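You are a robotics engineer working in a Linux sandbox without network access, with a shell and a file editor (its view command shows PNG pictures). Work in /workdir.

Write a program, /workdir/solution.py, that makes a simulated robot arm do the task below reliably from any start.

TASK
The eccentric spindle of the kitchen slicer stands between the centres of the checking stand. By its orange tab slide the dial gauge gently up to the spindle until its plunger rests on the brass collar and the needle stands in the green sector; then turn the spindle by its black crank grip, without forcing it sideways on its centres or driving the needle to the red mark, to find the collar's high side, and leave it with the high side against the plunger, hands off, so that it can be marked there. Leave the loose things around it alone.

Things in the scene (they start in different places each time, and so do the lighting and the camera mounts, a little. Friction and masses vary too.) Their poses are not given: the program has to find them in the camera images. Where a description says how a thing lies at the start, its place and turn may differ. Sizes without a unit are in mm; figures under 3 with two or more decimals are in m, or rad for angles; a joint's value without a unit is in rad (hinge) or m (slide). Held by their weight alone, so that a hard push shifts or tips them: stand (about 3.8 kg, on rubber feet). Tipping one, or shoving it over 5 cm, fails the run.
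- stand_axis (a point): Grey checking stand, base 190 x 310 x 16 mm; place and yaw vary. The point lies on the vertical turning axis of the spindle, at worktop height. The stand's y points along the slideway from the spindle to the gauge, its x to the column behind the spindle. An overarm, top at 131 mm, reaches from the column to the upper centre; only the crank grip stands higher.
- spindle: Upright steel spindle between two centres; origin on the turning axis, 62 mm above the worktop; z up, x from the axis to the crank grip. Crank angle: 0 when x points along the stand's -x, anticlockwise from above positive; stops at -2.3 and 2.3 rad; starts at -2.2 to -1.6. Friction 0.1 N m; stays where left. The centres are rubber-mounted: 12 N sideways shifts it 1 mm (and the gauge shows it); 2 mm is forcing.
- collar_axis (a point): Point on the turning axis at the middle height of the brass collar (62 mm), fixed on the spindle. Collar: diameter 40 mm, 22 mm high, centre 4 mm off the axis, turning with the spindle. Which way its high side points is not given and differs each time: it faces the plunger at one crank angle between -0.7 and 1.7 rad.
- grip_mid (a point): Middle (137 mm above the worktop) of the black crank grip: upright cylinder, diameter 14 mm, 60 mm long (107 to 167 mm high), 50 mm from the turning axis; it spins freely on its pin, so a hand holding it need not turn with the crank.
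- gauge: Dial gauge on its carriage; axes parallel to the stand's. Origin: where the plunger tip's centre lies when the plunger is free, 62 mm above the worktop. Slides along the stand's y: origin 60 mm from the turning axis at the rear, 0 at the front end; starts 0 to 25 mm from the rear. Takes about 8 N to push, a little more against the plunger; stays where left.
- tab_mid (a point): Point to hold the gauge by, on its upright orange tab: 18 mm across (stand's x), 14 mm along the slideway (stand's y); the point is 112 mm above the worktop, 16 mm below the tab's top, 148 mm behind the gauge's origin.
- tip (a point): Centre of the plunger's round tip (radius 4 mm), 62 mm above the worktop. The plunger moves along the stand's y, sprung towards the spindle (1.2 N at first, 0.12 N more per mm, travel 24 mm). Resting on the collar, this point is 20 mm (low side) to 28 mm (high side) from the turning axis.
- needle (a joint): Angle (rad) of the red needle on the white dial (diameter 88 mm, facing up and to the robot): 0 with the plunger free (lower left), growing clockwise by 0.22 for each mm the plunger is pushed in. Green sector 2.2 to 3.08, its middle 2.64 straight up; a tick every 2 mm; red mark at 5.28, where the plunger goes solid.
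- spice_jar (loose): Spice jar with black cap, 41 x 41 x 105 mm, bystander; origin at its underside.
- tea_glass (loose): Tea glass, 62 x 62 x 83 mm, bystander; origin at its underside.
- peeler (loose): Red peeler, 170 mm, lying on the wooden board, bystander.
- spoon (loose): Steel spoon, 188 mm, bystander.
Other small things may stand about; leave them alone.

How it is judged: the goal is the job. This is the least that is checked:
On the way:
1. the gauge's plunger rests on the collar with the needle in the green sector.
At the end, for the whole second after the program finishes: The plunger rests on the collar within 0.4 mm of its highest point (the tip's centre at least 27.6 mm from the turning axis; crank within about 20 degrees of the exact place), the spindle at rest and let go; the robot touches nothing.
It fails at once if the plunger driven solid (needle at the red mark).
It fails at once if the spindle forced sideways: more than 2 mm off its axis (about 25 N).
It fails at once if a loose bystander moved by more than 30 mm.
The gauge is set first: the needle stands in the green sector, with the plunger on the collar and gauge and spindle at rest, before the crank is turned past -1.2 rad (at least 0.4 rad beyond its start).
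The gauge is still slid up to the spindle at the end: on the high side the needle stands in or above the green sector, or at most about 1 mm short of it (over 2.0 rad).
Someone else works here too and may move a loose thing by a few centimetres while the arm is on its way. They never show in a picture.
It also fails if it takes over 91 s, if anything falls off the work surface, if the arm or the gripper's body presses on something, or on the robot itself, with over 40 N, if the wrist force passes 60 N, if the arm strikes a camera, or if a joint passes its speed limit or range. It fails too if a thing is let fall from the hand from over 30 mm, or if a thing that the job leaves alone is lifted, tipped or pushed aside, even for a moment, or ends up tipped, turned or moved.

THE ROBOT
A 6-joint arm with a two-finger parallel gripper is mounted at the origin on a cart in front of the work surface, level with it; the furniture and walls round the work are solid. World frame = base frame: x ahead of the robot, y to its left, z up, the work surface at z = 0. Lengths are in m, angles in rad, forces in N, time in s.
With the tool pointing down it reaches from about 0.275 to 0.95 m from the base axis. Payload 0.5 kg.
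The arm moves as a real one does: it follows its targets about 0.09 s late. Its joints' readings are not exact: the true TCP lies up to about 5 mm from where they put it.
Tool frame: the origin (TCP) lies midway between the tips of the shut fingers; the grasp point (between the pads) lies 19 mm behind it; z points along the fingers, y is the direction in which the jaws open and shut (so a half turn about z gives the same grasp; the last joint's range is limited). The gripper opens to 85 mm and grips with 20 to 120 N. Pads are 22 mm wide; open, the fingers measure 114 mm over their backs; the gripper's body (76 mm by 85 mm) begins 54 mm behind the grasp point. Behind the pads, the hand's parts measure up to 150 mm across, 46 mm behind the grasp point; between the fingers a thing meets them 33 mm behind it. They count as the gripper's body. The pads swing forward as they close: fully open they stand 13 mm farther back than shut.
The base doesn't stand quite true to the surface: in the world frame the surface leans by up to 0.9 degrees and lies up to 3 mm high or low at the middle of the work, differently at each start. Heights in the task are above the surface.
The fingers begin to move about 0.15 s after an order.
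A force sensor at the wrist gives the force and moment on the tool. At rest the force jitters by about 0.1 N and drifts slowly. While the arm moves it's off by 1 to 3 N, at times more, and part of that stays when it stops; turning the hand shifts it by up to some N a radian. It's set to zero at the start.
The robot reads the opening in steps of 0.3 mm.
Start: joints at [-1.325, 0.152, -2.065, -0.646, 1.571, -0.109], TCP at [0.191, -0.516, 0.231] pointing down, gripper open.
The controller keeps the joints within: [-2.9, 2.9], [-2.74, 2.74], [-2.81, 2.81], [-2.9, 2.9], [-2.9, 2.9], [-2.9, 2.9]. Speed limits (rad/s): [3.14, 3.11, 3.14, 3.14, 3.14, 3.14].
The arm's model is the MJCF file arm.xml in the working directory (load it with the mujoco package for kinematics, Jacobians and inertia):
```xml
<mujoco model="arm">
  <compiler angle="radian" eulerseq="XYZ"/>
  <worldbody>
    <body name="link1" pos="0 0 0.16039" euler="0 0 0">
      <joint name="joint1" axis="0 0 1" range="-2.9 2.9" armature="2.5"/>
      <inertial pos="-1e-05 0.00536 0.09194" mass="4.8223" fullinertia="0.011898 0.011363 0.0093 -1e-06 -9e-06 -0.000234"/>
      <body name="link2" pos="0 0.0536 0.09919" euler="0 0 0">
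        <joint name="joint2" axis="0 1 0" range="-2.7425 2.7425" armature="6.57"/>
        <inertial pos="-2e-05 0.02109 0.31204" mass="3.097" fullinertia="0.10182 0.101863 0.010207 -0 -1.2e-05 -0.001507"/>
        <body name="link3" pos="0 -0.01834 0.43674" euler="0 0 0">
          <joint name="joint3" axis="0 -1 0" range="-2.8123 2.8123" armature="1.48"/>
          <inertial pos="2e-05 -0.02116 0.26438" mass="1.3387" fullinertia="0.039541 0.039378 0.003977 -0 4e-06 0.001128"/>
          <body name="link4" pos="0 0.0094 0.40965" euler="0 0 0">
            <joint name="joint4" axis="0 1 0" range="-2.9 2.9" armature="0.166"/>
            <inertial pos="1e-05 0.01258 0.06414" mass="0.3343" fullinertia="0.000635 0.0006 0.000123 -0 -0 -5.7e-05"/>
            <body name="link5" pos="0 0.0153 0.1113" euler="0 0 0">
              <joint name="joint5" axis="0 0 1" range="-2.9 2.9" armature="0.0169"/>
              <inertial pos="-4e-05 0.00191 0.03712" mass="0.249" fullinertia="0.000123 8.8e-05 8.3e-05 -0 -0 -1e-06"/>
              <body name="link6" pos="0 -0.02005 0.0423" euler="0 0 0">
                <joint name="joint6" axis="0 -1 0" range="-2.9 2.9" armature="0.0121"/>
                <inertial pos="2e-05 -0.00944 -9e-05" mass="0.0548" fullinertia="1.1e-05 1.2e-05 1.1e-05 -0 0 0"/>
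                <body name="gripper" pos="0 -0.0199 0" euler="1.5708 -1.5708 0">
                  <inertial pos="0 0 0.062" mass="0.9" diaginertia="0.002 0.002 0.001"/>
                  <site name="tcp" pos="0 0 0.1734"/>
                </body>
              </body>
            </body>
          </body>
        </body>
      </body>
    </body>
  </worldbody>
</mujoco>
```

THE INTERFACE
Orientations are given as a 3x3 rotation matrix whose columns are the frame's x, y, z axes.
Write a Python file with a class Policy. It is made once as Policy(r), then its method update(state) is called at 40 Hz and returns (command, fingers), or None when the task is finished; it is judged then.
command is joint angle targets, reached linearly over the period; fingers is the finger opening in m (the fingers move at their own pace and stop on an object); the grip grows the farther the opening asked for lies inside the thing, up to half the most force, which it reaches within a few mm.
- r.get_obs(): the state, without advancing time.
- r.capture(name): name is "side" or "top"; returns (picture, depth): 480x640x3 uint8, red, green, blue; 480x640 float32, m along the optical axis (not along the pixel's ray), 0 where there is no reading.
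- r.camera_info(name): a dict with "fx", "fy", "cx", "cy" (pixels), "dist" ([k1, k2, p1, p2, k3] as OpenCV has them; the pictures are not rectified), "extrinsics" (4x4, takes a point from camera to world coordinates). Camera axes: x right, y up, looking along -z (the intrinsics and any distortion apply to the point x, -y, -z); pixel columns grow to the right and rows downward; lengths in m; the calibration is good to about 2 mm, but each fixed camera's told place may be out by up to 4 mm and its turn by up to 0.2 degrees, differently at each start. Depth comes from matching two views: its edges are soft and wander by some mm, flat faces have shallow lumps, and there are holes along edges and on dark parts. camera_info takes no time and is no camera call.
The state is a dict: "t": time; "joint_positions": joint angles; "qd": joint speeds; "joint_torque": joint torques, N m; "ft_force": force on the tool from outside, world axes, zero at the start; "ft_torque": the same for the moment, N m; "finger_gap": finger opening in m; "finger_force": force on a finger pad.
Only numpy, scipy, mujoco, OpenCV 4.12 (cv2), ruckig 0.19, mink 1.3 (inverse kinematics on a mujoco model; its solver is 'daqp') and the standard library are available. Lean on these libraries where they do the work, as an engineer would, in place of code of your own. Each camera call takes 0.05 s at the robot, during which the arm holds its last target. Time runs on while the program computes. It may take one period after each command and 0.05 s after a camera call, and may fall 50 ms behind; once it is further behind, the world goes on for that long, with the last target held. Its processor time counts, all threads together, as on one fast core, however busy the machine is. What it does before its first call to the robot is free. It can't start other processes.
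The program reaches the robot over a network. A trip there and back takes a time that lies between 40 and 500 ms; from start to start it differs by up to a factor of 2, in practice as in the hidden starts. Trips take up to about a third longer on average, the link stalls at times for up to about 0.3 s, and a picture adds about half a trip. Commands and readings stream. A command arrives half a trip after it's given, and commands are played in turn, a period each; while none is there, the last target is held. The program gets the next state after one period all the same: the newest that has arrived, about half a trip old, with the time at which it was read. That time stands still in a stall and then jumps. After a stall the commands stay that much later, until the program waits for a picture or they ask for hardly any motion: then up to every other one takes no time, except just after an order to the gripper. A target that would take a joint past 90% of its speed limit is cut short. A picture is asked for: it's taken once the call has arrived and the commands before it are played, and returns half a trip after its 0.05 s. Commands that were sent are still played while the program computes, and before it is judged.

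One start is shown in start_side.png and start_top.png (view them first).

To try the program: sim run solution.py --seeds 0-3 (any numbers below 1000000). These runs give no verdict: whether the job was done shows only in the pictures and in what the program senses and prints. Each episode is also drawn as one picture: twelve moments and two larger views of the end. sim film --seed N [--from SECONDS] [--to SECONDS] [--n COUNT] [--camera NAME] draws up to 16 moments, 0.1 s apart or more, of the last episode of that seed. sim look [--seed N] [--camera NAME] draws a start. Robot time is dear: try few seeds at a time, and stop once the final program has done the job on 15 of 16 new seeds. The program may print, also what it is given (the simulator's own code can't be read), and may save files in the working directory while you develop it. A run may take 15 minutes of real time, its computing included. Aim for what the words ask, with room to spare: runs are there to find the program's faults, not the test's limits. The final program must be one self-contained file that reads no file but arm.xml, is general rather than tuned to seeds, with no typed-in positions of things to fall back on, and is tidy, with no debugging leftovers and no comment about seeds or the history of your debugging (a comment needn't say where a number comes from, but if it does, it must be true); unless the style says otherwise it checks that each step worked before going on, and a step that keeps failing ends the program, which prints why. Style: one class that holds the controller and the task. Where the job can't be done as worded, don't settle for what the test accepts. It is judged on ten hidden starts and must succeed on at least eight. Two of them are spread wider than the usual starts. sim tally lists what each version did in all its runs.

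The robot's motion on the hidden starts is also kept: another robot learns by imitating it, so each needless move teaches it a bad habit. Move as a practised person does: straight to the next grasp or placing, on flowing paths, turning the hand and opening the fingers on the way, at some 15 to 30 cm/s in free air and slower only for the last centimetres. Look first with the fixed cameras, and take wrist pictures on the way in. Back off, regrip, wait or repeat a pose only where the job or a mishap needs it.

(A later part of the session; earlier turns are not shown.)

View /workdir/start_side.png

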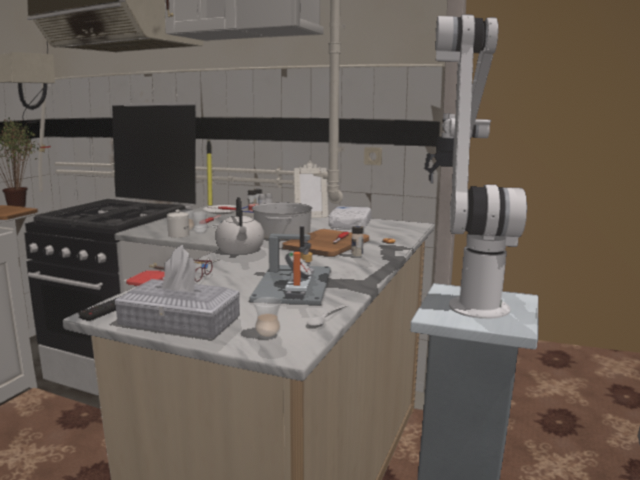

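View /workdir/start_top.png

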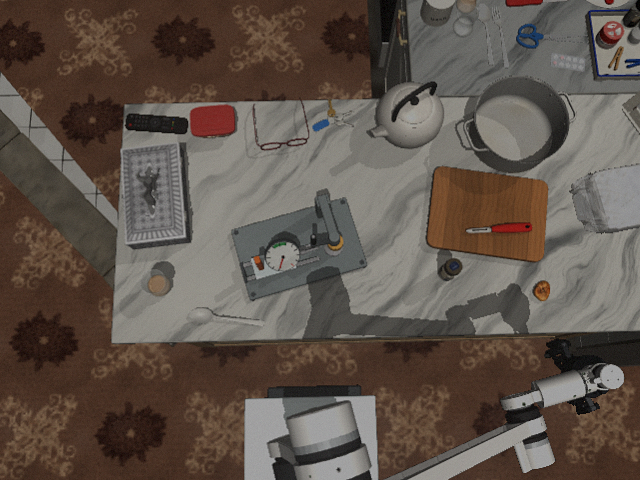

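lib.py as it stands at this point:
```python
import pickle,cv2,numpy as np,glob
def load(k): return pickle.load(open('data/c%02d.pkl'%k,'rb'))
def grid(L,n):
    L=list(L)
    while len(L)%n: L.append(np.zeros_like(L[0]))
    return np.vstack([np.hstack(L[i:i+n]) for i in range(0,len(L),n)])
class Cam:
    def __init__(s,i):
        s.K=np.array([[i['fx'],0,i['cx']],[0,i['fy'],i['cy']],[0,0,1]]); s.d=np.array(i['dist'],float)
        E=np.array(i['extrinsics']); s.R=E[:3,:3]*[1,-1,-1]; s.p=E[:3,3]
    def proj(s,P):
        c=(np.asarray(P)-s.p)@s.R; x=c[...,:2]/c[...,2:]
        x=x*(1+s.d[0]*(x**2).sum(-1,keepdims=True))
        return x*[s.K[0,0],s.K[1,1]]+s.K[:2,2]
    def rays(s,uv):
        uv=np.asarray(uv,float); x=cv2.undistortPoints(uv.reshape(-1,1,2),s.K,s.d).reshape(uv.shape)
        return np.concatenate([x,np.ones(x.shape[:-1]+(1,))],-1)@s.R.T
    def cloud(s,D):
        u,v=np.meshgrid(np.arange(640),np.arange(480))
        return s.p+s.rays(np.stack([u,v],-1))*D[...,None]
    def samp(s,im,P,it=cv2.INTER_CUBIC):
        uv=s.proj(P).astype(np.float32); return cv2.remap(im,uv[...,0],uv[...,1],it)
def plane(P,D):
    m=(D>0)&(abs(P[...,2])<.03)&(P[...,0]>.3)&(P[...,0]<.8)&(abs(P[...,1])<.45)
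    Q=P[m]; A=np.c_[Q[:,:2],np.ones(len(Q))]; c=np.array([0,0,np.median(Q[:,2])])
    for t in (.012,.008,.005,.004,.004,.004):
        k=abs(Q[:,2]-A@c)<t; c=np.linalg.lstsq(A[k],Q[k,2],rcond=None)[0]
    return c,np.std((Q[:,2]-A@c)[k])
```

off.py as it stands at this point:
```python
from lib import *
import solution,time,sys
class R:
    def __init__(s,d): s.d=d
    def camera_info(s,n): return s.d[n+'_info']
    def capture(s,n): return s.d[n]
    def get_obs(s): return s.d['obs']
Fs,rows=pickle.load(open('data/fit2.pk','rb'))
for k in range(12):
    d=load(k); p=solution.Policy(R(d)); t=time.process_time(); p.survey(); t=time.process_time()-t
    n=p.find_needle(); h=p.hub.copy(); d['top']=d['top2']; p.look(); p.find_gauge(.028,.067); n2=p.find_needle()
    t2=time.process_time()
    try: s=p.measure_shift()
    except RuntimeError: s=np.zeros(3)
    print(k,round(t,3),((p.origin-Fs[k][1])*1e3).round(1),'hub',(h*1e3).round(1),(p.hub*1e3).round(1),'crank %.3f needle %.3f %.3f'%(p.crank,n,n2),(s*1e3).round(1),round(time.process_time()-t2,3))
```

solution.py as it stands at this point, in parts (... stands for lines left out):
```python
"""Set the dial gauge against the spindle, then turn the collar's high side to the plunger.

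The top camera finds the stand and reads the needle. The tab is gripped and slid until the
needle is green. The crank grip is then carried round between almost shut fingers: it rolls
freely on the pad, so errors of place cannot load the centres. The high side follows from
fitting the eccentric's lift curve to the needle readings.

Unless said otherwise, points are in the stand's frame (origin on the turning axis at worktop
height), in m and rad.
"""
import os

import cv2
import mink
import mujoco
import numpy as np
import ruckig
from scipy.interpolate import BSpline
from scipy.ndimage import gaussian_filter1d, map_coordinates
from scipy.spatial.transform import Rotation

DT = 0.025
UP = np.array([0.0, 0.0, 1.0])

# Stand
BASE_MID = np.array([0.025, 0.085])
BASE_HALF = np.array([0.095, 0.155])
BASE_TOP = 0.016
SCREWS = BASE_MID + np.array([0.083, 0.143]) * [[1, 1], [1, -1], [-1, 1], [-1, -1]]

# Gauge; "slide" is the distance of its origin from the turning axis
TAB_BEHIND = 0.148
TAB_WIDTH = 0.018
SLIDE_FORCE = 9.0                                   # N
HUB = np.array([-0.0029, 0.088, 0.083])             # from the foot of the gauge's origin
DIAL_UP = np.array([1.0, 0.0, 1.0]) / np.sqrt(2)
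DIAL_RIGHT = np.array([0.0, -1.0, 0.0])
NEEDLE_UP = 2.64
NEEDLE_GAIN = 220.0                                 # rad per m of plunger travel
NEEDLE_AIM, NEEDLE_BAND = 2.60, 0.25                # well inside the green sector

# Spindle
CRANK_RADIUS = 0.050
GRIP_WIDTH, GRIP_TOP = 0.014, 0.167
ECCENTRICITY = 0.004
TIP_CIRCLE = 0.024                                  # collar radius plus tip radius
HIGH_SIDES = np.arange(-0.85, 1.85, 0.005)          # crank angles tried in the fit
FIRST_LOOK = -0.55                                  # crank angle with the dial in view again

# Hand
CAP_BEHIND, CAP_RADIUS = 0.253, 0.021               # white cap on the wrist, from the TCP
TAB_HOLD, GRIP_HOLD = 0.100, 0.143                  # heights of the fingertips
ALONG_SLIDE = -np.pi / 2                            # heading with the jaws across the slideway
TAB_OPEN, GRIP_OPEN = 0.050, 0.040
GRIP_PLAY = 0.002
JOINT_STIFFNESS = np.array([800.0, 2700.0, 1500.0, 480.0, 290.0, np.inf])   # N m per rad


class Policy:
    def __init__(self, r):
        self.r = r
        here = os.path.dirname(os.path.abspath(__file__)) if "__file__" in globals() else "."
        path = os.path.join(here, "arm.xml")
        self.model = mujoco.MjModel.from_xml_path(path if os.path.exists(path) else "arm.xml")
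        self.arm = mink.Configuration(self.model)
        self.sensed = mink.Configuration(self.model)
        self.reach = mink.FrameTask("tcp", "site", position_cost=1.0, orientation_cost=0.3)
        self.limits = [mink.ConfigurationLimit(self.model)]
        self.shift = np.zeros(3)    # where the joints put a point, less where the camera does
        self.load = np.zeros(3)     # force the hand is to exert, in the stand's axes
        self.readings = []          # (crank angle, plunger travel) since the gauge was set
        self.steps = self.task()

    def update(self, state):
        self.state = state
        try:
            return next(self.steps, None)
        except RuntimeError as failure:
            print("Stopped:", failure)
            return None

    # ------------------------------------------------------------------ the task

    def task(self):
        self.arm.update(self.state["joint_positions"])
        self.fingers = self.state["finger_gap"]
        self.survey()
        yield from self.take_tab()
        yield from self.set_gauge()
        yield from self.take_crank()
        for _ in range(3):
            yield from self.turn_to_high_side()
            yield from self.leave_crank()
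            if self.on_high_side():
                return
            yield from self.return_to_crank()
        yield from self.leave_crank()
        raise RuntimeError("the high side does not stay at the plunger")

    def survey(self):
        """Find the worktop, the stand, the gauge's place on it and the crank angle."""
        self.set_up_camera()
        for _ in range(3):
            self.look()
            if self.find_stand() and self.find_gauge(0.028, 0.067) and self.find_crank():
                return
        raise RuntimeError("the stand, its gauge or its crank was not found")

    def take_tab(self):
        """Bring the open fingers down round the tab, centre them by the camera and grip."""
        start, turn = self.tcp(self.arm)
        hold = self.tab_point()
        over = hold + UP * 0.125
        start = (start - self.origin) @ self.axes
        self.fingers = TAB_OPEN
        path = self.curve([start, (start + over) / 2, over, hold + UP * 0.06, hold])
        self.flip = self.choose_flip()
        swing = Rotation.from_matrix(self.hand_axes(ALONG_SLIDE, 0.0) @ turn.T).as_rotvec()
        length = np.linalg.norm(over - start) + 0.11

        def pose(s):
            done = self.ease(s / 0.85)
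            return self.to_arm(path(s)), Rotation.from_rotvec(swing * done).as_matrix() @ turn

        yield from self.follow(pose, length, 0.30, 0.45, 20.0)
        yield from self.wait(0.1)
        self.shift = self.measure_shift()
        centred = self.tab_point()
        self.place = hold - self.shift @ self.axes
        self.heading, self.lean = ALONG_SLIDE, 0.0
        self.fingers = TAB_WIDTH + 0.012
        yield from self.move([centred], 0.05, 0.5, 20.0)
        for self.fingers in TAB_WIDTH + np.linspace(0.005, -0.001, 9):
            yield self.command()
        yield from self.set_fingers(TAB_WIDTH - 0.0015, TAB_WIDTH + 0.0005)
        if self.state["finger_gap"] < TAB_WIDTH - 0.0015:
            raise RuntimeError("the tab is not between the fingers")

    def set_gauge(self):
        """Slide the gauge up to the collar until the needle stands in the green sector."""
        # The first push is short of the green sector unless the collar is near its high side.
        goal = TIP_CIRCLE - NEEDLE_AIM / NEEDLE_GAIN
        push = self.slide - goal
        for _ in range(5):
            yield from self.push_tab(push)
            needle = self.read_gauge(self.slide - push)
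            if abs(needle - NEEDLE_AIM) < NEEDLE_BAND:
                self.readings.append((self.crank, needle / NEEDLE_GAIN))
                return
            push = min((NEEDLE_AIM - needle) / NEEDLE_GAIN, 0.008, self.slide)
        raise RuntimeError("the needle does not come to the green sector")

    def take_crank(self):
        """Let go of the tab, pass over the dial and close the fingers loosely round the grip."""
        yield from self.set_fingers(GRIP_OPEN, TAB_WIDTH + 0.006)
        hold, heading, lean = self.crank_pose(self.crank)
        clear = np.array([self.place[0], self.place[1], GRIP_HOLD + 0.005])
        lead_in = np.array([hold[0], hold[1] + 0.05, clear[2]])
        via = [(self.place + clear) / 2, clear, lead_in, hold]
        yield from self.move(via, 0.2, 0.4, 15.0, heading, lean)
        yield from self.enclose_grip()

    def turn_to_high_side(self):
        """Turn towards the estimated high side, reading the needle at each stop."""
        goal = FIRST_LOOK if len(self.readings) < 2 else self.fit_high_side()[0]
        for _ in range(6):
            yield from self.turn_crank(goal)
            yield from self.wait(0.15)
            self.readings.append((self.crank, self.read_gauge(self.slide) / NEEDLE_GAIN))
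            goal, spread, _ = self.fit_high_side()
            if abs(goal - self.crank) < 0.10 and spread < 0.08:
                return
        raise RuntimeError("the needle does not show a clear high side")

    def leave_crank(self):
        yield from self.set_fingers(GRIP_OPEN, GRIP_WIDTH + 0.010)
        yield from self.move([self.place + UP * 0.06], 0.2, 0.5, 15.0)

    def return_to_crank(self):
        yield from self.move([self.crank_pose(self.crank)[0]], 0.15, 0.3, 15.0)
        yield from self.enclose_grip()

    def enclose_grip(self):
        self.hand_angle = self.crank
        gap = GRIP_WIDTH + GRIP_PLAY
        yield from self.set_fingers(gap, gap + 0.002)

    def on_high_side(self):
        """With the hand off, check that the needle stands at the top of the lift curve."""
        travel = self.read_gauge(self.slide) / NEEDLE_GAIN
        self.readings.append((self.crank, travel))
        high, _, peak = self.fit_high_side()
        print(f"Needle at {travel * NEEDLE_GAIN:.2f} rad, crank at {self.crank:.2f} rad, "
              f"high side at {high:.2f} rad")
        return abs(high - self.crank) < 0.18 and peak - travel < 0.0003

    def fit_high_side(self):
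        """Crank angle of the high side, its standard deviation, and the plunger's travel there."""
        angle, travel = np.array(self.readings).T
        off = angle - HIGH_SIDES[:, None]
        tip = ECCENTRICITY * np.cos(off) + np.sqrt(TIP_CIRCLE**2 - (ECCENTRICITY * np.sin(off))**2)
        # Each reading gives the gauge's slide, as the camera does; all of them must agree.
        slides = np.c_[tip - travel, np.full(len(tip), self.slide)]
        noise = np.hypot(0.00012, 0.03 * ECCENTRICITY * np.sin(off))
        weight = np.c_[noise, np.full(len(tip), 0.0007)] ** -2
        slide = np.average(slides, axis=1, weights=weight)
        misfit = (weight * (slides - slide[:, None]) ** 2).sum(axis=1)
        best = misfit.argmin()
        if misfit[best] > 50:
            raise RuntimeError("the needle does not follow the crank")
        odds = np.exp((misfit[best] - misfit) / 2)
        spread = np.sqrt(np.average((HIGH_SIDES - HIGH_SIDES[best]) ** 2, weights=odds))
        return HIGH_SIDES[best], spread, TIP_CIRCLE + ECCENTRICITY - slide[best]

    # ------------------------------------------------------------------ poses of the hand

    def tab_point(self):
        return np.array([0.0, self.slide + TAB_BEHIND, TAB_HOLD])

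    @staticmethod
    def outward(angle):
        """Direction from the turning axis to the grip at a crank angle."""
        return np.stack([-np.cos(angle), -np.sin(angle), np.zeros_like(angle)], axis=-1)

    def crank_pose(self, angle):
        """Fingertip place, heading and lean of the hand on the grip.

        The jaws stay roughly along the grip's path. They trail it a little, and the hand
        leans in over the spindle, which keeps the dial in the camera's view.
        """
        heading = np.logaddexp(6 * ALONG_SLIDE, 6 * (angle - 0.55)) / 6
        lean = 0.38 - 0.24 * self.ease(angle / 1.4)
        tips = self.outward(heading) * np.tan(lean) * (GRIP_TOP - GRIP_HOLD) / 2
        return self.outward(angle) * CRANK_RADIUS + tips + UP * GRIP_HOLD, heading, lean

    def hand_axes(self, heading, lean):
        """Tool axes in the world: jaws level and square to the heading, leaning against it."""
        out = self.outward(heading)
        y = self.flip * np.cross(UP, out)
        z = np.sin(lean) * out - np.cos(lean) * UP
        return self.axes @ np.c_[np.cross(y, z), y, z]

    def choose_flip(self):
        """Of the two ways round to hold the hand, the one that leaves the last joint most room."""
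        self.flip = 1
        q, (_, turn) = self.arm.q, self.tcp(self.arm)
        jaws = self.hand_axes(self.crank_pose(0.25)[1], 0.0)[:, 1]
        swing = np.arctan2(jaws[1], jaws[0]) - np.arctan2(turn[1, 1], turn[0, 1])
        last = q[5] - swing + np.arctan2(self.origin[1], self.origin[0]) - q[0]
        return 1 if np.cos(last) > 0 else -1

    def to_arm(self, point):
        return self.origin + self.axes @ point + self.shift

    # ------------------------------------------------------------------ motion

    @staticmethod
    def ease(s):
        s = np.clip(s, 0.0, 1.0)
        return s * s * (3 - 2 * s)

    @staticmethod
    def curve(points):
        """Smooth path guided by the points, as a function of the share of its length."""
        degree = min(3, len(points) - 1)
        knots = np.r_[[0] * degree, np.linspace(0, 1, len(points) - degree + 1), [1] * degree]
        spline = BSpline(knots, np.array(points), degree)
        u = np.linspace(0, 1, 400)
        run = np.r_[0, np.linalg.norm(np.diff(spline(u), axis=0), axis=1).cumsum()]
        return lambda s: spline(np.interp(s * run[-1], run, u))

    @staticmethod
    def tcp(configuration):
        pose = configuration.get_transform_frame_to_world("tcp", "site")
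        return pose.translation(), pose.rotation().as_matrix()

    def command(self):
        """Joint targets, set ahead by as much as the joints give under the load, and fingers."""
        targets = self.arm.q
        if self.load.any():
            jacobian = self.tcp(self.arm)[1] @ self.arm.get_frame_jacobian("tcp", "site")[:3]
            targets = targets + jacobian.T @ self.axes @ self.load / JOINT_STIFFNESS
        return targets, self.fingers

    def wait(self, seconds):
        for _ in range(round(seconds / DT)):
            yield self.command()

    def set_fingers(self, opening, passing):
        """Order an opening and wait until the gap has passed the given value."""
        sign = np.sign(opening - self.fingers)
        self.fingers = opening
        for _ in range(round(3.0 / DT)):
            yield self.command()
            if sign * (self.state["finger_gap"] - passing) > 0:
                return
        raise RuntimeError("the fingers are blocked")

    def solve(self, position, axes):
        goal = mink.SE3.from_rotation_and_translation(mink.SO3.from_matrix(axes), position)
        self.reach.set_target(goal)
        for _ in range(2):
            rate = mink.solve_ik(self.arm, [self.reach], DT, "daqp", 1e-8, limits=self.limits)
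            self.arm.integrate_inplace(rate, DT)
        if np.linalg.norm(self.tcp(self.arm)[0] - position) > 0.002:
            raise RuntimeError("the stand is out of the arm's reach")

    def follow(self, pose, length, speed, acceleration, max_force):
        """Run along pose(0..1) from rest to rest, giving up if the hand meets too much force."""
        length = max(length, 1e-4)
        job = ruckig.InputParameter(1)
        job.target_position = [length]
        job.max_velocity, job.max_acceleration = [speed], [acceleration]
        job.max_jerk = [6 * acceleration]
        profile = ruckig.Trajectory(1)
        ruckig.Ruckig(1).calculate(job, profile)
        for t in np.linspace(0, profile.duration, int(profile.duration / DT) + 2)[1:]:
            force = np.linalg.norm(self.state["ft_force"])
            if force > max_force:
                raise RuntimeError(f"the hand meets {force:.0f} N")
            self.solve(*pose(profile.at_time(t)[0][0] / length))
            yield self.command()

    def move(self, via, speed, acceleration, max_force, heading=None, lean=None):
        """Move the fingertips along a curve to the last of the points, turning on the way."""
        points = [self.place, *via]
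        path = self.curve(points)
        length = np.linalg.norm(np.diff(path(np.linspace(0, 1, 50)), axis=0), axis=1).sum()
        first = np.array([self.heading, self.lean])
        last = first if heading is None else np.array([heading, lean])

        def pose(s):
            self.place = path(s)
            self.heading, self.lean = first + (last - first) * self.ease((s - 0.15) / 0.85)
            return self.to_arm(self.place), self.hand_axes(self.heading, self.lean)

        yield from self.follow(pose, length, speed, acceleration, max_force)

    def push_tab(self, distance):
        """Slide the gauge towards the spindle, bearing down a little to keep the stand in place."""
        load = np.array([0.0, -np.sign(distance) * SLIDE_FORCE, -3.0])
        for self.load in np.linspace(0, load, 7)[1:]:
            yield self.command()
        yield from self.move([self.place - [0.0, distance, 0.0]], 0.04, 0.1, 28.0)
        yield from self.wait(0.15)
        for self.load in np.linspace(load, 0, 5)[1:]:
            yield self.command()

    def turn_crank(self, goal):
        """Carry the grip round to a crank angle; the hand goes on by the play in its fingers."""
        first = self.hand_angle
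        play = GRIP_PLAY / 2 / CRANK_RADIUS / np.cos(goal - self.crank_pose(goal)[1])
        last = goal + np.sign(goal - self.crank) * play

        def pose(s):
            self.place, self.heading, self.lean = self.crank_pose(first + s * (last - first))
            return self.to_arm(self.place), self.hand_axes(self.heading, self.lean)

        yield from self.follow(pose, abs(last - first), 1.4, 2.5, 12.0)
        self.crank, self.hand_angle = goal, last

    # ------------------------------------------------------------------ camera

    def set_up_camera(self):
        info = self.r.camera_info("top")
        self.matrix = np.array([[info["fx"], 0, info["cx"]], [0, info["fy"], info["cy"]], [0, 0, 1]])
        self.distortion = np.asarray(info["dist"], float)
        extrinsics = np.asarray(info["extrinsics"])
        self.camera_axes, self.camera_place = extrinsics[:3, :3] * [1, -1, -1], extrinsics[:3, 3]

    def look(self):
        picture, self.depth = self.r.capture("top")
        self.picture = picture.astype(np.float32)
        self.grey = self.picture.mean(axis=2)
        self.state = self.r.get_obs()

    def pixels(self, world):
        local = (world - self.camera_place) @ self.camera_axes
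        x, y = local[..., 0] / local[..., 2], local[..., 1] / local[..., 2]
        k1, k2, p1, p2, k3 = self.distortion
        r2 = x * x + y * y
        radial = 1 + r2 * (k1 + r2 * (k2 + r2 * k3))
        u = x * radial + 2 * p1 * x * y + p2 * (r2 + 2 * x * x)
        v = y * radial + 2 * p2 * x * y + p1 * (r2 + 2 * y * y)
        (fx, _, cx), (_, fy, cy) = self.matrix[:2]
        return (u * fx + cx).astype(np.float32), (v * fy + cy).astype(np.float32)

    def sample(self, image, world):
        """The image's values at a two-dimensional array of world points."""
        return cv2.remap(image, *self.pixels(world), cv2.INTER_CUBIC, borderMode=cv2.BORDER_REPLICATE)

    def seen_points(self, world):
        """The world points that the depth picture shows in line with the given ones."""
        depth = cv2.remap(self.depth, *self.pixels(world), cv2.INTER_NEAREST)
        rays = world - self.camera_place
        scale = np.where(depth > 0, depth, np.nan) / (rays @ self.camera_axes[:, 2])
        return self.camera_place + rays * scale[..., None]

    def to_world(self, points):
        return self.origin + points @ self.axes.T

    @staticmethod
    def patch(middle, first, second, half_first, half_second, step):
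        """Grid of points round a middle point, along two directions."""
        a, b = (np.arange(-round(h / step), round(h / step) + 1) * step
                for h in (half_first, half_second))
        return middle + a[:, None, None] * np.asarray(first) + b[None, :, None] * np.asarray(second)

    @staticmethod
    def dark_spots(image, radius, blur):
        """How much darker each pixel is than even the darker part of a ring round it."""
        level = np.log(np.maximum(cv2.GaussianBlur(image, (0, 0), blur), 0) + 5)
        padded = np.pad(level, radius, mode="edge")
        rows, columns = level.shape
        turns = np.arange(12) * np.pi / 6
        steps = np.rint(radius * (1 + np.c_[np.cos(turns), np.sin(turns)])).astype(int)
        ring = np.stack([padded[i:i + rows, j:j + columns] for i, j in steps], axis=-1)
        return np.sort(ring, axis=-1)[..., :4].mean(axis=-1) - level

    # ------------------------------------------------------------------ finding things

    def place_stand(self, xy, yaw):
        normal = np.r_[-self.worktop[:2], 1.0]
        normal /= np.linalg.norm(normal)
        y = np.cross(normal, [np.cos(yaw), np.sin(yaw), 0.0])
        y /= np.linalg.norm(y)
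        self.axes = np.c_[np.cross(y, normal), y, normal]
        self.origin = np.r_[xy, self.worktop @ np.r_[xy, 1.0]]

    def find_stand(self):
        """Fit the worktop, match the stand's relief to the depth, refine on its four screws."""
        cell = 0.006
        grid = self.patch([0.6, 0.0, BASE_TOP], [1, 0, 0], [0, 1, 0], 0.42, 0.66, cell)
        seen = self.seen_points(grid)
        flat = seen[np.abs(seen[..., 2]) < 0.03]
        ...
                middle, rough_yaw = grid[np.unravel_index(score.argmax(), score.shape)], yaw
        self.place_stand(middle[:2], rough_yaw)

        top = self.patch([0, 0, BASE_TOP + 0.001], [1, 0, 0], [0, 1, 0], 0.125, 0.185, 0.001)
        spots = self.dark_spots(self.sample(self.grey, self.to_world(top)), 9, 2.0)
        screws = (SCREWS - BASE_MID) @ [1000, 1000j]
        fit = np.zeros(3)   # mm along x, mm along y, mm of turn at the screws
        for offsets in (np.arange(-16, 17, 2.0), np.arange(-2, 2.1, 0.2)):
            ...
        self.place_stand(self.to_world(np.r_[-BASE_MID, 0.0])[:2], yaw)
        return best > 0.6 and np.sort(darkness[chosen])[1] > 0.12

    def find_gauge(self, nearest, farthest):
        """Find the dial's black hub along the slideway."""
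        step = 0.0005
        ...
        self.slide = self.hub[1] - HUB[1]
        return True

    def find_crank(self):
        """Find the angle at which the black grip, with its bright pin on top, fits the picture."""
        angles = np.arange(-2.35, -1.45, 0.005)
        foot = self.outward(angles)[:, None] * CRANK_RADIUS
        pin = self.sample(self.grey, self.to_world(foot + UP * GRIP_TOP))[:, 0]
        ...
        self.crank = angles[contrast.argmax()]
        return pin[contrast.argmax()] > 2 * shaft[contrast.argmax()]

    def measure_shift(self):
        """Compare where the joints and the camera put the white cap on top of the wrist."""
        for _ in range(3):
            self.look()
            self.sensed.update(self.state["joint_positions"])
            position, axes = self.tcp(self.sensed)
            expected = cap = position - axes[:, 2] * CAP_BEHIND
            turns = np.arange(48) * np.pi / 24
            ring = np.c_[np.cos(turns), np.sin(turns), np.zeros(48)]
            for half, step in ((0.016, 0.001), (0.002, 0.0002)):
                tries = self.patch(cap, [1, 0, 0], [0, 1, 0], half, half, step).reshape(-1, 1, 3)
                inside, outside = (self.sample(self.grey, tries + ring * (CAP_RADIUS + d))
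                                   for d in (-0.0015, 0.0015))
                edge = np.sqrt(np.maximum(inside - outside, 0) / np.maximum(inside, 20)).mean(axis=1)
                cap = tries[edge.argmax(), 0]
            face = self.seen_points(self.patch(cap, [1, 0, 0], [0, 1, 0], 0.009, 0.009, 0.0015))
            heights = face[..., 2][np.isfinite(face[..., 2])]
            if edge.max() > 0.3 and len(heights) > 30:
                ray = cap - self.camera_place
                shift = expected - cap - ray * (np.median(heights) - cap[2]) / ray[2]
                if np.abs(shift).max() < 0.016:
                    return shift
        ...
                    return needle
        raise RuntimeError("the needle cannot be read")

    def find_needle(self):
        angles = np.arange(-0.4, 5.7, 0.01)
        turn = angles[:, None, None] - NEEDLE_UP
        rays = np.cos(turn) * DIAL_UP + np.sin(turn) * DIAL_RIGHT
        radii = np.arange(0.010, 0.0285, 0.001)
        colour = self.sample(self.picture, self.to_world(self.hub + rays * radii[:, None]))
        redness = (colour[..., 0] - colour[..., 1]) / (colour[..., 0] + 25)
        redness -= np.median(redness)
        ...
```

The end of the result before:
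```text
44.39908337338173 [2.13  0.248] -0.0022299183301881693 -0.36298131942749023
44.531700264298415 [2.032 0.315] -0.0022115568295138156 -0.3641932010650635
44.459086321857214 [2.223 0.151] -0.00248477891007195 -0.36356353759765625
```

```bash
cd /workdir; python - <<'E'
s=open('solution.py').read()
cam=s[s.index("    # ------------------------------------------------------------------ camera"):]
head='''"""Set the dial gauge against the spindle, then turn the collar's high side to the plunger.

The top camera finds the stand, follows it if someone moves it, and reads the needle. The tab
is gripped and slid until the needle is green. The crank grip is then carried round between
almost shut fingers: it rolls freely on the pad, so errors of place do not load the centres.
The high side follows from fitting the eccentric's lift curve to the needle readings.

Unless said otherwise, points are in the stand's frame (origin on the turning axis at worktop
height) and units are m, rad, N and s.
"""
import cv2
import mink
import mujoco
import numpy as np
import ruckig
from scipy.interpolate import BSpline
from scipy.ndimage import gaussian_filter1d, map_coordinates
from scipy.optimize import minimize
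from scipy.spatial.transform import Rotation

DT = 0.025
X, Y, UP = np.eye(3)

# Stand
BASE_MID = np.array([0.025, 0.085])
BASE_HALF = np.array([0.095, 0.155])
BASE_TOP = 0.016
SCREWS = np.array([0.083, 0.143]) * [[1, 1], [1, -1], [-1, 1], [-1, -1]]    # from BASE_MID
TRACK_STEP, TRACK_RANGE = 0.002, 0.060

# Gauge; "slide" is the distance of its origin from the turning axis
TAB_BEHIND = 0.148
TAB_WIDTH = 0.018
SLIDE_FORCE = 9.0
HUB = np.array([-0.0029, 0.088, 0.083])             # with the slide at zero
DIAL_UP = (X + UP) / np.sqrt(2)
DIAL_RIGHT = -Y
PIVOT = 0.0008 * DIAL_UP                            # the hub stands proud of the needle
NEEDLE_UP = 2.64
NEEDLE_GAIN = 220.0                                 # per m of plunger travel
NEEDLE_AIM, NEEDLE_BAND = 2.62, 0.25                # well inside the green sector

# Spindle
CRANK_RADIUS = 0.050
GRIP_WIDTH, GRIP_TOP = 0.014, 0.167
ECCENTRICITY = 0.004
TIP_CIRCLE = 0.024                                  # collar radius plus tip radius
CENTRE_STIFFNESS = 12000.0
HIGH_SIDES = np.arange(-0.85, 1.85, 0.005)          # crank angles tried in the fit
FIRST_LOOK = -0.55                                  # crank angle with the dial in view again

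# Arm and hand
JOINT_STIFFNESS = np.array([800.0, 2700.0, 1500.0, 480.0, 290.0, np.inf])
CAP_BEHIND, CAP_RADIUS = 0.253, 0.021               # white cap on the wrist, from the TCP
TAB_HOLD, OVER_TAB = 0.103, 0.150                   # heights of the fingertips
GRIP_HOLD, OVER_GRIP = 0.143, 0.200
ALONG_SLIDE = -np.pi / 2                            # heading with the jaws across the slideway
OPEN = 0.044
GRIP_PLAY = 0.002


class Policy:
    def __init__(self, r):
        self.r = r
        model = mujoco.MjModel.from_xml_path("arm.xml")
        self.arm = mink.Configuration(model)        # as commanded
        self.sensed = mink.Configuration(model)
        self.reach = mink.FrameTask("tcp", "site", position_cost=1.0, orientation_cost=0.3)
        self.limits = [mink.ConfigurationLimit(model)]
        self.shift = np.zeros(3)    # where the joints put a point, less where the camera does
        self.load = np.zeros(3)     # force the hand is to exert
        self.gripping = False
        self.readings = []          # (crank angle, plunger travel) since the gauge was set
        self.steps = self.task()

    def update(self, state):
        self.state = state
        try:
            return next(self.steps, None)
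        except RuntimeError as failure:
            print("Stopped:", failure)
            return None

    # ------------------------------------------------------------------ the task

    def task(self):
        self.arm.update(self.state["joint_positions"])
        self.survey()
        self.flip = self.choose_flip()
        self.fingers = OPEN
        over = self.tab_point(OVER_TAB)
        yield from self.move([over + 0.08 * UP, over], 0.30, 0.5, 20.0, self.hand_axes(ALONG_SLIDE))
        yield from self.attempt(self.set_gauge, self.back_off_tab)
        yield from self.attempt(self.set_spindle, self.back_off_crank)

    def attempt(self, step, back_off):
        """Do a step; after a mishap free the hand, stand back and try again."""
        for tries_left in (3, 2, 1, 0):
            try:
                return (yield from step())
            except RuntimeError as mishap:
                self.load, self.gripping = np.zeros(3), False
                self.fingers = min(self.fingers + 0.008, OPEN)
                yield from self.wait(0.3)
                yield from back_off()
                if not tries_left:
                    raise
                print("Trying again:", mishap)

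    def survey(self):
        """Find the worktop, the stand, the gauge's place on it and the crank angle."""
        self.set_up_camera()
        for _ in range(3):
            self.look()
            if self.find_stand() and self.find_gauge(0.028, 0.067) and self.find_crank(-2.35, -1.45):
                self.remember_stand()
                return
        raise RuntimeError("the stand, its gauge or its crank was not found")

    def set_gauge(self):
        """From above the tab: take it and slide the gauge until the needle is in the green."""
        yield from self.wait(0.1)
        self.look()
        self.track_stand()
        self.measure_shift()
        if self.slide is None and not self.find_gauge(-0.002, 0.062):
            raise RuntimeError("the dial is not in view")
        yield from self.take_tab()

        # The collar's turn is not known yet, so the first push allows for its mean radius.
        push = self.slide - (TIP_CIRCLE - NEEDLE_AIM / NEEDLE_GAIN)
        for _ in range(5):
            expected, self.slide = self.slide - push, None
            yield from self.push_tab(push)
            self.check_stand()
            if not self.find_gauge(expected - 0.006, expected + 0.006):
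                raise RuntimeError("the gauge has not followed the hand")
            needle = self.find_needle()
            if needle is None:
                # The hand hides the dial's left side at most: the needle is short of the green.
                push = min(0.003, self.slide - 0.006)
            elif abs(needle - NEEDLE_AIM) > NEEDLE_BAND:
                push = min((NEEDLE_AIM - needle) / NEEDLE_GAIN, self.slide - 0.005)
            else:
                self.readings = [(self.crank, needle / NEEDLE_GAIN)]
                self.set_slide, self.gripping = self.slide, False
                yield from self.set_fingers(OPEN, TAB_WIDTH + 0.002)
                return
        raise RuntimeError("the needle does not come to the green sector")

    def take_tab(self):
        """Come down round the tab, centre the fingers on it by touch, and grip."""
        hold = self.tab_point(TAB_HOLD)
        unloaded = self.state["ft_force"]
        self.fingers = TAB_WIDTH + 0.014
        via = [self.tab_point(OVER_TAB), self.tab_point(OVER_TAB - 0.02), hold]
        yield from self.move(via, 0.15, 0.45, 15.0, self.hand_axes(ALONG_SLIDE))
        yield from self.set_fingers(TAB_WIDTH + 0.0012, TAB_WIDTH + 0.004)
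        yield from self.wait(0.075)
        for _ in range(4):
            sideways = (self.state["ft_force"] - unloaded) @ self.axes @ X
            if abs(sideways) < 2.5:
                break
            hold = hold + X * (0.0005 * np.sign(sideways) + sideways / 12000)
            yield from self.move([hold], 0.02, 0.4, 40.0)
            yield from self.wait(0.35)
        else:
            raise RuntimeError("the fingers do not centre on the tab")
        yield from self.set_fingers(TAB_WIDTH - 0.0015, TAB_WIDTH - 0.0004)
        yield from self.wait(0.05)
        self.gripping = True

    def back_off_tab(self):
        here = self.place()
        clear = np.array([here[0], here[1], OVER_TAB + 0.01])
        via = [clear, clear, clear + 0.035 * Y]
        yield from self.move(via, 0.15, 0.45, 50.0, self.hand_axes(ALONG_SLIDE))
        self.fingers, self.slide = OPEN, None

    def set_spindle(self):
        """Take the crank, turn the high side to the plunger, let go and check."""
        yield from self.take_crank()
        goal = FIRST_LOOK if len(self.readings) < 2 else self.fit_high_side()[0]
        for _ in range(6):
            yield from self.turn_crank(goal)
            yield from self.wait(0.15)
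            self.read_gauge()
            goal, spread, _ = self.fit_high_side()
            if abs(goal - self.crank) < 0.10 and spread < 0.09:
                break
        else:
            raise RuntimeError("the needle does not show a clear high side")

        yield from self.set_fingers(OPEN, GRIP_WIDTH + 0.005)
        yield from self.move([self.place() + (OVER_GRIP - GRIP_HOLD) * UP], 0.2, 0.5, 15.0)
        travel = self.read_gauge()
        high, _, peak = self.fit_high_side()
        if abs(high - self.crank) > 0.18 or peak - travel > 0.0004:
            raise RuntimeError("the high side has not stayed at the plunger")
        print(f"Done: needle at {travel * NEEDLE_GAIN:.2f} rad, crank at {self.crank:.2f} rad, "
              f"high side at {high:.2f} rad")

    def take_crank(self):
        """Bring the open fingers round the grip and close them all but for a little play."""
        hold, axes = self.crank_pose(self.crank)
        here = self.place()
        if here[2] < GRIP_HOLD:     # from the tab: up, over the dial and in from the side
            clear = np.array([here[0], here[1], GRIP_HOLD + 0.005])
            via = [(here + clear) / 2, clear, hold + 0.05 * Y + 0.005 * UP, hold]
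        else:
            over = hold + (OVER_GRIP - GRIP_HOLD) * UP
            via = [over, over, hold]
        yield from self.move(via, 0.2, 0.45, 15.0, axes)
        self.hand_angle = self.crank
        self.fingers = GRIP_WIDTH + GRIP_PLAY
        yield from self.wait(0.1)
        self.check_stand()
        yield from self.set_fingers(self.fingers, self.fingers + 0.002)

    def back_off_crank(self):
        """Rise, clear the camera's view and start the search afresh from the crank as it lies."""
        here = self.place()
        clear = np.array([here[0], here[1], OVER_GRIP])
        via = [clear, clear, clear, OVER_GRIP * UP - 0.16 * Y]
        yield from self.move(via, 0.2, 0.45, 50.0, self.hand_axes(ALONG_SLIDE))
        self.fingers = OPEN
        yield from self.wait(0.1)
        self.look()
        self.track_stand()
        if not self.find_crank(-2.35, 2.35):
            raise RuntimeError("the crank grip is not in view")
        del self.readings[1:]
        if self.crank > FIRST_LOOK - 0.3:
            self.read_gauge()

    def read_gauge(self):
        """Note the plunger's travel at the present crank angle, as it would be with the hand off."""
        for _ in range(3):
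            self.check_stand()
            self.find_gauge(self.set_slide - 0.002, self.set_slide + 0.002)
            needle = self.find_needle()
            if needle is not None:
                break
        else:
            raise RuntimeError("the needle cannot be read")
        # One pad bears on the grip and shifts the spindle; the sensor gives the mean of the two.
        jaws = self.tcp(self.arm)[1][:, 1] @ self.axes * self.flip
        push = 2 * self.state["finger_force"] * np.sign(self.hand_angle - self.crank) * jaws
        travel = needle / NEEDLE_GAIN - push @ Y / CENTRE_STIFFNESS
        self.readings.append((self.crank, travel))
        return travel

    def fit_high_side(self):
        """Crank angle of the high side, its standard deviation, and the plunger's travel there."""
        angle, travel = np.array(self.readings).T
        off = angle - HIGH_SIDES[:, None]
        tip = ECCENTRICITY * np.cos(off) + np.sqrt(TIP_CIRCLE**2 - (ECCENTRICITY * np.sin(off))**2)
        # Each reading gives the gauge's slide, as the camera does; all of them must agree.
        slides = np.c_[tip - travel, np.full(len(tip), self.set_slide)]
        noise = np.hypot(0.00012, 0.03 * ECCENTRICITY * np.sin(off))
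        weight = np.c_[noise, np.full(len(tip), 0.0007)] ** -2
        slide = np.average(slides, axis=1, weights=weight)
        misfit = (weight * (slides - slide[:, None]) ** 2).sum(axis=1)
        best = misfit.argmin()
        if misfit[best] > 50:
            raise RuntimeError("the needle does not follow the crank")
        odds = np.exp((misfit[best] - misfit) / 2)
        spread = np.sqrt(np.average((HIGH_SIDES - HIGH_SIDES[best]) ** 2, weights=odds))
        return HIGH_SIDES[best], spread, TIP_CIRCLE + ECCENTRICITY - slide[best]

    # ------------------------------------------------------------------ poses of the hand

    def tab_point(self, height):
        return (self.slide + TAB_BEHIND) * Y + height * UP

    @staticmethod
    def outward(angle):
        """Direction from the turning axis to the grip at a crank angle."""
        return np.stack([-np.cos(angle), -np.sin(angle), np.zeros_like(angle)], axis=-1)

    def crank_heading(self, angle):
        """The jaws start as on the tab, then follow the grip's path, trailing it a little."""
        return np.logaddexp(6 * ALONG_SLIDE, 6 * (angle - 0.55)) / 6

    def crank_pose(self, angle):
        """Fingertip place and tool axes on the grip; leaning inwards keeps the dial in view."""
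        heading = self.crank_heading(angle)
        lean = 0.38 - 0.24 * self.ease(angle / 1.4)
        tips = self.outward(heading) * np.tan(lean) * (GRIP_TOP - GRIP_HOLD) / 2
        return self.outward(angle) * CRANK_RADIUS + tips + GRIP_HOLD * UP, self.hand_axes(heading, lean)

    def hand_axes(self, heading, lean=0.0):
        """Tool axes in the world: jaws level and square to the heading, leaning against it."""
        out = self.outward(heading)
        y = self.flip * np.cross(UP, out)
        z = np.sin(lean) * out - np.cos(lean) * UP
        return self.axes @ np.c_[np.cross(y, z), y, z]

    def choose_flip(self):
        """Of the two ways round to hold the hand, the one that leaves the last joint most room."""
        q, present = self.arm.q, self.tcp(self.arm)[1][:, 1]
        midway = self.axes @ np.cross(UP, self.outward(self.crank_heading(0.25)))
        swing = np.arctan2(midway[1], midway[0]) - np.arctan2(present[1], present[0])
        last_joint = q[5] - swing + np.arctan2(self.origin[1], self.origin[0]) - q[0]
        return 1 if np.cos(last_joint) > 0 else -1

    def to_arm(self, point):
        return self.to_world(point) + self.shift

    def place(self):
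        """Where the fingertips have been sent."""
        return (self.tcp(self.arm)[0] - self.shift - self.origin) @ self.axes

    @staticmethod
    def tcp(configuration):
        pose = configuration.get_transform_frame_to_world("tcp", "site")
        return pose.translation(), pose.rotation().as_matrix()

    # ------------------------------------------------------------------ motion

    @staticmethod
    def ease(s):
        s = np.clip(s, 0.0, 1.0)
        return s * s * (3 - 2 * s)

    def command(self):
        """Joint targets, set ahead by as much as the joints give under the load, and fingers."""
        targets = self.arm.q
        if self.load.any():
            jacobian = self.tcp(self.arm)[1] @ self.arm.get_frame_jacobian("tcp", "site")[:3]
            targets = targets + jacobian.T @ self.axes @ self.load / JOINT_STIFFNESS
        return targets, self.fingers

    def wait(self, seconds):
        for _ in range(round(seconds / DT)):
            yield self.command()

    def set_fingers(self, opening, passing):
        """Order an opening and wait until the gap, on its way there, has passed a value."""
        self.fingers = opening
        for _ in range(round(2.0 / DT)):
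            if (self.state["finger_gap"] - passing) * (opening - passing) > 0:
                return
            yield self.command()
        raise RuntimeError("the fingers are blocked")

    def solve(self, position, axes):
        goal = mink.SE3.from_rotation_and_translation(mink.SO3.from_matrix(axes), position)
        self.reach.set_target(goal)
        for _ in range(2):
            rate = mink.solve_ik(self.arm, [self.reach], DT, "daqp", 1e-8, limits=self.limits)
            self.arm.integrate_inplace(rate, DT)
        if np.linalg.norm(self.tcp(self.arm)[0] - position) > 0.002:
            raise RuntimeError("the stand is out of the arm's reach")

    def follow(self, pose, length, speed, acceleration, max_force):
        """Run along pose(0..1) from rest to rest, watching the wrist force and the grip."""
        length = max(length, 1e-4)
        job = ruckig.InputParameter(1)
        job.target_position = [length]
        job.max_velocity, job.max_acceleration = [speed], [acceleration]
        job.max_jerk = [6 * acceleration]
        profile = ruckig.Trajectory(1)
        ruckig.Ruckig(1).calculate(job, profile)
        for t in np.linspace(0, profile.duration, int(profile.duration / DT) + 2)[1:]:
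            force = np.linalg.norm(self.state["ft_force"])
            if force > max_force:
                raise RuntimeError(f"the hand meets {force:.0f} N")
            if self.gripping and self.state["finger_force"] < 15:
                raise RuntimeError("the tab is not firmly between the fingers")
            self.solve(*pose(profile.at_time(t)[0][0] / length))
            yield self.command()

    def move(self, via, speed, acceleration, max_force, axes=None):
        """Move the fingertips on a curve guided by the points, turning to the axes on the way."""
        points = np.array([self.place(), *via])
        degree = min(3, len(via))
        knots = np.r_[[0] * degree, np.linspace(0, 1, len(points) - degree + 1), [1] * degree]
        curve = BSpline(knots, points, degree)
        u = np.linspace(0, 1, 400)
        run = np.r_[0, np.linalg.norm(np.diff(curve(u), axis=0), axis=1).cumsum()]
        first = self.tcp(self.arm)[1]
        turn = Rotation.from_matrix((first if axes is None else axes) @ first.T).as_rotvec()
        if abs(turn[2]) > np.pi / 2:
            # Of the two ways round, go the one that keeps the last joint within its range.
            if abs(self.arm.q[5] - turn[2] + self.bearing(via[-1]) - self.bearing(points[0])) > np.pi:
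                turn *= 1 - 2 * np.pi / np.linalg.norm(turn)

        def pose(s):
            turned = Rotation.from_rotvec(turn * self.ease((s - 0.1) / 0.85)).as_matrix()
            return self.to_arm(curve(np.interp(s * run[-1], run, u))), turned @ first

        # A large turn on a short path sets the pace.
        length = max(run[-1], 0.1 * np.linalg.norm(turn))
        yield from self.follow(pose, length, speed, acceleration, max_force)

    def bearing(self, point):
        """Direction of a point as seen from the arm's base."""
        x, y, _ = self.to_world(point)
        return np.arctan2(y, x)

    def push_tab(self, distance):
        """Slide the gauge towards the spindle, bearing down a little to keep the stand in place."""
        load = -np.sign(distance) * SLIDE_FORCE * Y - 3.0 * UP
        for self.load in np.linspace(0, load, 6)[1:]:
            yield self.command()
        yield from self.move([self.place() - distance * Y], 0.04, 0.12, 30.0)
        yield from self.wait(0.15)
        for self.load in np.linspace(load, 0, 4)[1:]:
            yield self.command()

    def turn_crank(self, goal):
        """Carry the grip round to a crank angle; the hand goes on by the play in its fingers."""
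        play = GRIP_PLAY / 2 / CRANK_RADIUS / np.cos(goal - self.crank_heading(goal))
        first, last = self.hand_angle, goal + np.sign(goal - self.crank) * play
        stray = self.place() - self.crank_pose(first)[0]

        def pose(s):
            point, axes = self.crank_pose(first + s * (last - first))
            return self.to_arm(point + (1 - s) * stray), axes

        yield from self.follow(pose, abs(last - first), 1.4, 2.5, 14.0)
        self.crank, self.hand_angle = goal, last

'''
def rep(a,b):
    global cam
    assert cam.count(a)==1,a
    cam=cam.replace(a,b)
rep("screws = (SCREWS - BASE_MID) @","screws = SCREWS @")
rep("""        self.origin = np.r_[xy, self.worktop @ np.r_[xy, 1.0]]
""","""        self.origin = np.r_[xy, self.worktop @ np.r_[xy, 1.0]]
        self.yaw = yaw
""")
rep('''    def find_gauge(self''','''    def base_edges(self, margin):
        """The picture's fine contrast in the plane of the base's top, and the points it covers."""
        grid = self.patch(np.r_[BASE_MID, BASE_TOP], X, Y, *(BASE_HALF + margin), TRACK_STEP)
        world = self.to_world(grid)
        level = np.log(np.maximum(self.sample(self.grey, world), 0) + 5)
        contrast = cv2.GaussianBlur(level, (0, 0), 0.9) - cv2.GaussianBlur(level, (0, 0), 2.5)
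        covered = (self.seen_points(world) - self.origin) @ self.axes[:, 2] > 0.045
        return np.tanh(contrast / 0.08) * ~covered, grid

    def remember_stand(self):
        """Keep the look of the base's outline and screws, to follow the stand by."""
        edges, grid = self.base_edges(0.036)
        local = grid[..., :2] - BASE_MID
        outline = np.abs((np.abs(local) - BASE_HALF).max(axis=-1)) < 0.007
        screws = np.linalg.norm(local[:, :, None] - SCREWS, axis=-1).min(axis=-1) < 0.011
        free = (np.abs(grid[..., 0]) > 0.045) & (np.abs(grid[..., 1]) > 0.035)
        ends = (grid[..., 1] < -0.05) | ((grid[..., 0] < 0) & (grid[..., 1] < 0.2))
        self.pattern = edges * (outline | screws) * (free | ends)
        self.pattern /= np.square(self.pattern).sum()

    def track_stand(self):
        """Move the stand's frame to where the stand is now; return how far its ends have gone."""
        edges, _ = self.base_edges(0.036 + TRACK_RANGE)
        middle = (np.array(self.pattern.shape) - 1) / 2
        best = -np.inf
        for degrees in np.arange(-12, 12.1, 1.5):
            rotation = cv2.getRotationMatrix2D(middle[::-1], degrees, 1)
            turned = cv2.warpAffine(self.pattern, rotation, self.pattern.shape[::-1])
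            score = cv2.matchTemplate(edges, turned, cv2.TM_CCORR)
            if score.max() > best:
                best = score.max()
                rough = np.r_[np.unravel_index(score.argmax(), score.shape) + middle, degrees]
        cells = np.argwhere(self.pattern != 0)
        spokes, weights = (cells - middle) @ [1, 1j], self.pattern[tuple(cells.T)]

        def mismatch(fit):
            at = fit[0] + 1j * fit[1] + spokes * np.exp(1j * np.radians(fit[2]))
            return -weights @ map_coordinates(edges, [at.real, at.imag], order=3, prefilter=False)

        options = {"initial_simplex": rough + 0.5 * np.eye(4, 3), "xatol": 0.01}
        fit = minimize(mismatch, rough, method="Nelder-Mead", options=options)
        self.match = -fit.fun
        if -fit.fun < 0.15:
            raise RuntimeError("the stand is not in view")
        moved = (fit.x[:2] - (np.array(edges.shape) - 1) / 2) * TRACK_STEP
        turn = np.radians(fit.x[2])
        self.place_stand(self.to_world(np.r_[BASE_MID + moved, 0.0])[:2], self.yaw + turn)
        self.place_stand(self.to_world(np.r_[-BASE_MID, 0.0])[:2], self.yaw)
        return np.linalg.norm(moved) + abs(turn) * BASE_MID[1]

    def check_stand(self):
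        """Take a picture and make sure that the stand is still where the hand took hold."""
        self.look()
        moved = self.track_stand()
        if moved > 0.005:
            raise RuntimeError(f"the stand has moved by {1000 * moved:.0f} mm")

    def find_gauge(self''')
rep("def find_crank(self):","def find_crank(self, least, most):")
rep("np.arange(-2.35, -1.45, 0.005)","np.arange(least, most, 0.005)")
a=cam.index("    def measure_shift"); b=cam.index("    def find_needle")
cam=cam[:a]+'''    def measure_shift(self):
        """Compare where the joints and the camera put the white cap on top of the wrist."""
        self.sensed.update(self.state["joint_positions"])
        position, axes = self.tcp(self.sensed)
        expected = cap = position - axes[:, 2] * CAP_BEHIND
        ring = self.outward(np.arange(48) * np.pi / 24)
        for half, step in ((0.016, 0.001), (0.002, 0.0002)):
            tries = self.patch(cap, X, Y, half, half, step).reshape(-1, 1, 3)
            inside, outside = (self.sample(self.grey, tries + ring * (CAP_RADIUS + d))
                               for d in (-0.0015, 0.0015))
            edge = np.sqrt(np.maximum(inside - outside, 0) / np.maximum(inside, 20)).mean(axis=1)
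            cap = tries[edge.argmax(), 0]
        heights = self.seen_points(self.patch(cap, X, Y, 0.009, 0.009, 0.0015))[..., 2]
        heights = heights[np.abs(heights - cap[2]) < 0.02]
        if edge.max() < 0.3 or len(heights) < 30:
            raise RuntimeError("the wrist is not seen where the joints put it")
        ray = cap - self.camera_place
        self.shift = expected - cap - ray * (np.median(heights) - cap[2]) / ray[2]

'''+cam[b:]
rep("""    def find_needle(self):
""","""    def find_needle(self):
        \"\"\"The needle's angle, or None if it is hidden.\"\"\"
""")
rep("self.hub + rays","self.hub + PIVOT + rays")
cam=cam.replace("[1, 0, 0], [0, 1, 0]","X, Y")
open('solution.py','w').write(head+cam)
E
cat > off.py <<'E'
from lib import *
import solution as S,time,sys,os
np.set_printoptions(suppress=True,precision=2)
rg=np.random.default_rng(0)
for f in sys.argv[1:]:
  r=pickle.load(open(f,'rb'))
  class R:
    k=0
    def camera_info(s,n): return r['info']
    def capture(s,n): return r['pics'][s.k]['im'],r['pics'][s.k]['D']
    def get_obs(s): return r['pics'][s.k]['st']
  rb=R(); p=S.Policy(rb); p.survey(); o,yaw,A=p.origin.copy(),p.yaw,p.axes.copy()
  for rb.k in range(min(7,len(r['pics']))):
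    p.look(); s=''
    for i in range(4):
        p.place_stand(o[:2]+rg.uniform(-.035,.035,2)*(i>0),yaw+rg.uniform(-.13,.13)*(i>0)); t=time.process_time()
        try: p.track_stand()
        except RuntimeError: s+='FAIL'
        s+=' %s %.2f m%.2f |'%(((p.origin-o)@A*1e3)[:2],np.degrees(p.yaw-yaw),p.match)
    print(os.path.basename(f),rb.k,s,'%.3f'%(time.process_time()-t))
E
python off.py data/r*.pkl
```

```text
r000.pkl 0  [ 0.04 -0.11] 0.01 m0.85 | [ 0.08 -0.14] 0.01 m0.84 | [ 0.11 -0.13] 0.03 m0.84 | [ 0.09 -0.13] 0.02 m0.84 | 0.416
r000.pkl 1  [ 0.06 -0.31] -0.07 m0.52 | [ 0.08 -0.37] -0.05 m0.52 | [ 0.12 -0.35] -0.10 m0.52 | [ 0.06 -0.34] -0.06 m0.52 | 0.321
r000.pkl 2  [ 0.12 -0.26] 0.00 m0.64 | [ 0.2  -0.31] 0.02 m0.64 | [ 0.21 -0.28] 0.01 m0.64 | [ 0.2  -0.28] 0.01 m0.64 | 0.306
r000.pkl 3  [ 0.09 -0.66] 0.03 m0.65 | [ 0.16 -0.7 ] 0.04 m0.64 | [ 0.12 -0.7 ] 0.05 m0.64 | [ 0.13 -0.7 ] 0.02 m0.64 | 0.336
r000.pkl 4  [-0.14 -0.25] -0.03 m0.48 | [-0.11 -0.25] -0.02 m0.48 | [-0.2  -0.22] -0.04 m0.48 | [-0.16 -0.26] -0.04 m0.48 | 0.332
r000.pkl 5  [-0.05 -0.71] 0.01 m0.49 | [-0.07 -0.71] 0.00 m0.49 | [ 0.04 -0.71] 0.04 m0.49 | [-0.   -0.69] 0.03 m0.48 | 0.357
r001.pkl 0  [-0.11 -0.03] -0.01 m0.86 | [-0.15 -0.05] -0.01 m0.86 | [-0.14 -0.04] -0.00 m0.86 | [-0.14 -0.01] -0.01 m0.86 | 0.333
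r001.pkl 1  [-0.08 -0.01] 0.02 m0.76 | [-0.15 -0.01] -0.00 m0.76 | [-0.12 -0.02] 0.01 m0.76 | [-0.14 -0.01] 0.01 m0.76 | 0.382
r001.pkl 2  [-0.9 -2. ] 0.27 m0.71 | [-0.92 -1.96] 0.26 m0.71 | [-0.93 -1.95] 0.26 m0.71 | [-0.93 -1.97] 0.26 m0.71 | 0.287
r001.pkl 3  [-1.1  -2.04] 0.22 m0.72 | [-1.12 -2.02] 0.21 m0.73 | [-1.09 -2.03] 0.23 m0.73 | [-1.1  -2.03] 0.21 m0.72 | 0.305
r001.pkl 4  [-0.96 -1.99] 0.23 m0.61 | [-1.03 -1.97] 0.20 m0.61 | [-1.02 -1.98] 0.21 m0.61 | [-1.01 -1.94] 0.21 m0.61 | 0.334
r001.pkl 5  [-1.02 -1.85] 0.22 m0.56 | [-1.04 -1.86] 0.21 m0.56 | [-0.99 -1.85] 0.23 m0.56 | [-1.06 -1.86] 0.21 m0.56 | 0.338
r001.pkl 6  [-0.86 -1.95] 0.26 m0.55 | [-0.89 -1.98] 0.25 m0.54 | [-0.88 -1.99] 0.25 m0.54 | [-0.89 -1.96] 0.24 m0.54 | 0.303
r2400.pkl 0  [ 0.01 -0.  ] 0.01 m0.85 | [0. 0.] -0.00 m0.84 | [ 0.03 -0.02] 0.03 m0.84 | [ 0.02 -0.01] 0.01 m0.84 | 0.398
r2400.pkl 1  [ 0.03 -0.  ] 0.02 m0.50 | [ 0.04 -0.03] 0.03 m0.49 | [ 0.07 -0.03] 0.01 m0.49 | [ 0.06 -0.02] 0.02 m0.49 | 0.398
r2400.pkl 2  [ 15.63 -10.82] 0.04 m0.60 | [ 15.6  -10.76] 0.01 m0.60 | [ 15.58 -10.83] 0.02 m0.60 | [ 15.57 -10.81] 0.01 m0.60 | 0.400
r2400.pkl 3  [ 15.62 -10.71] 0.09 m0.63 | [ 15.59 -10.68] 0.08 m0.63 | [ 15.57 -10.72] 0.08 m0.63 | [ 15.6  -10.69] 0.09 m0.64 | 0.414
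r2400.pkl 4  [ 15.62 -10.71] 0.06 m0.63 | [ 15.58 -10.69] 0.05 m0.62 | [ 15.6  -10.78] 0.06 m0.62 | [ 15.58 -10.75] 0.04 m0.63 | 0.418
r30843.pkl 0  [-0.02 -0.07] 0.00 m0.84 | [ 0.01 -0.09] 0.00 m0.84 | [-0.   -0.08] -0.00 m0.84 | [ 0.01 -0.1 ] 0.00 m0.84 | 0.464
r30843.pkl 1  [0.   0.02] -0.11 m0.51 | [0.05 0.02] -0.11 m0.51 | [0.06 0.01] -0.12 m0.51 | [0.02 0.01] -0.12 m0.51 | 0.431
```

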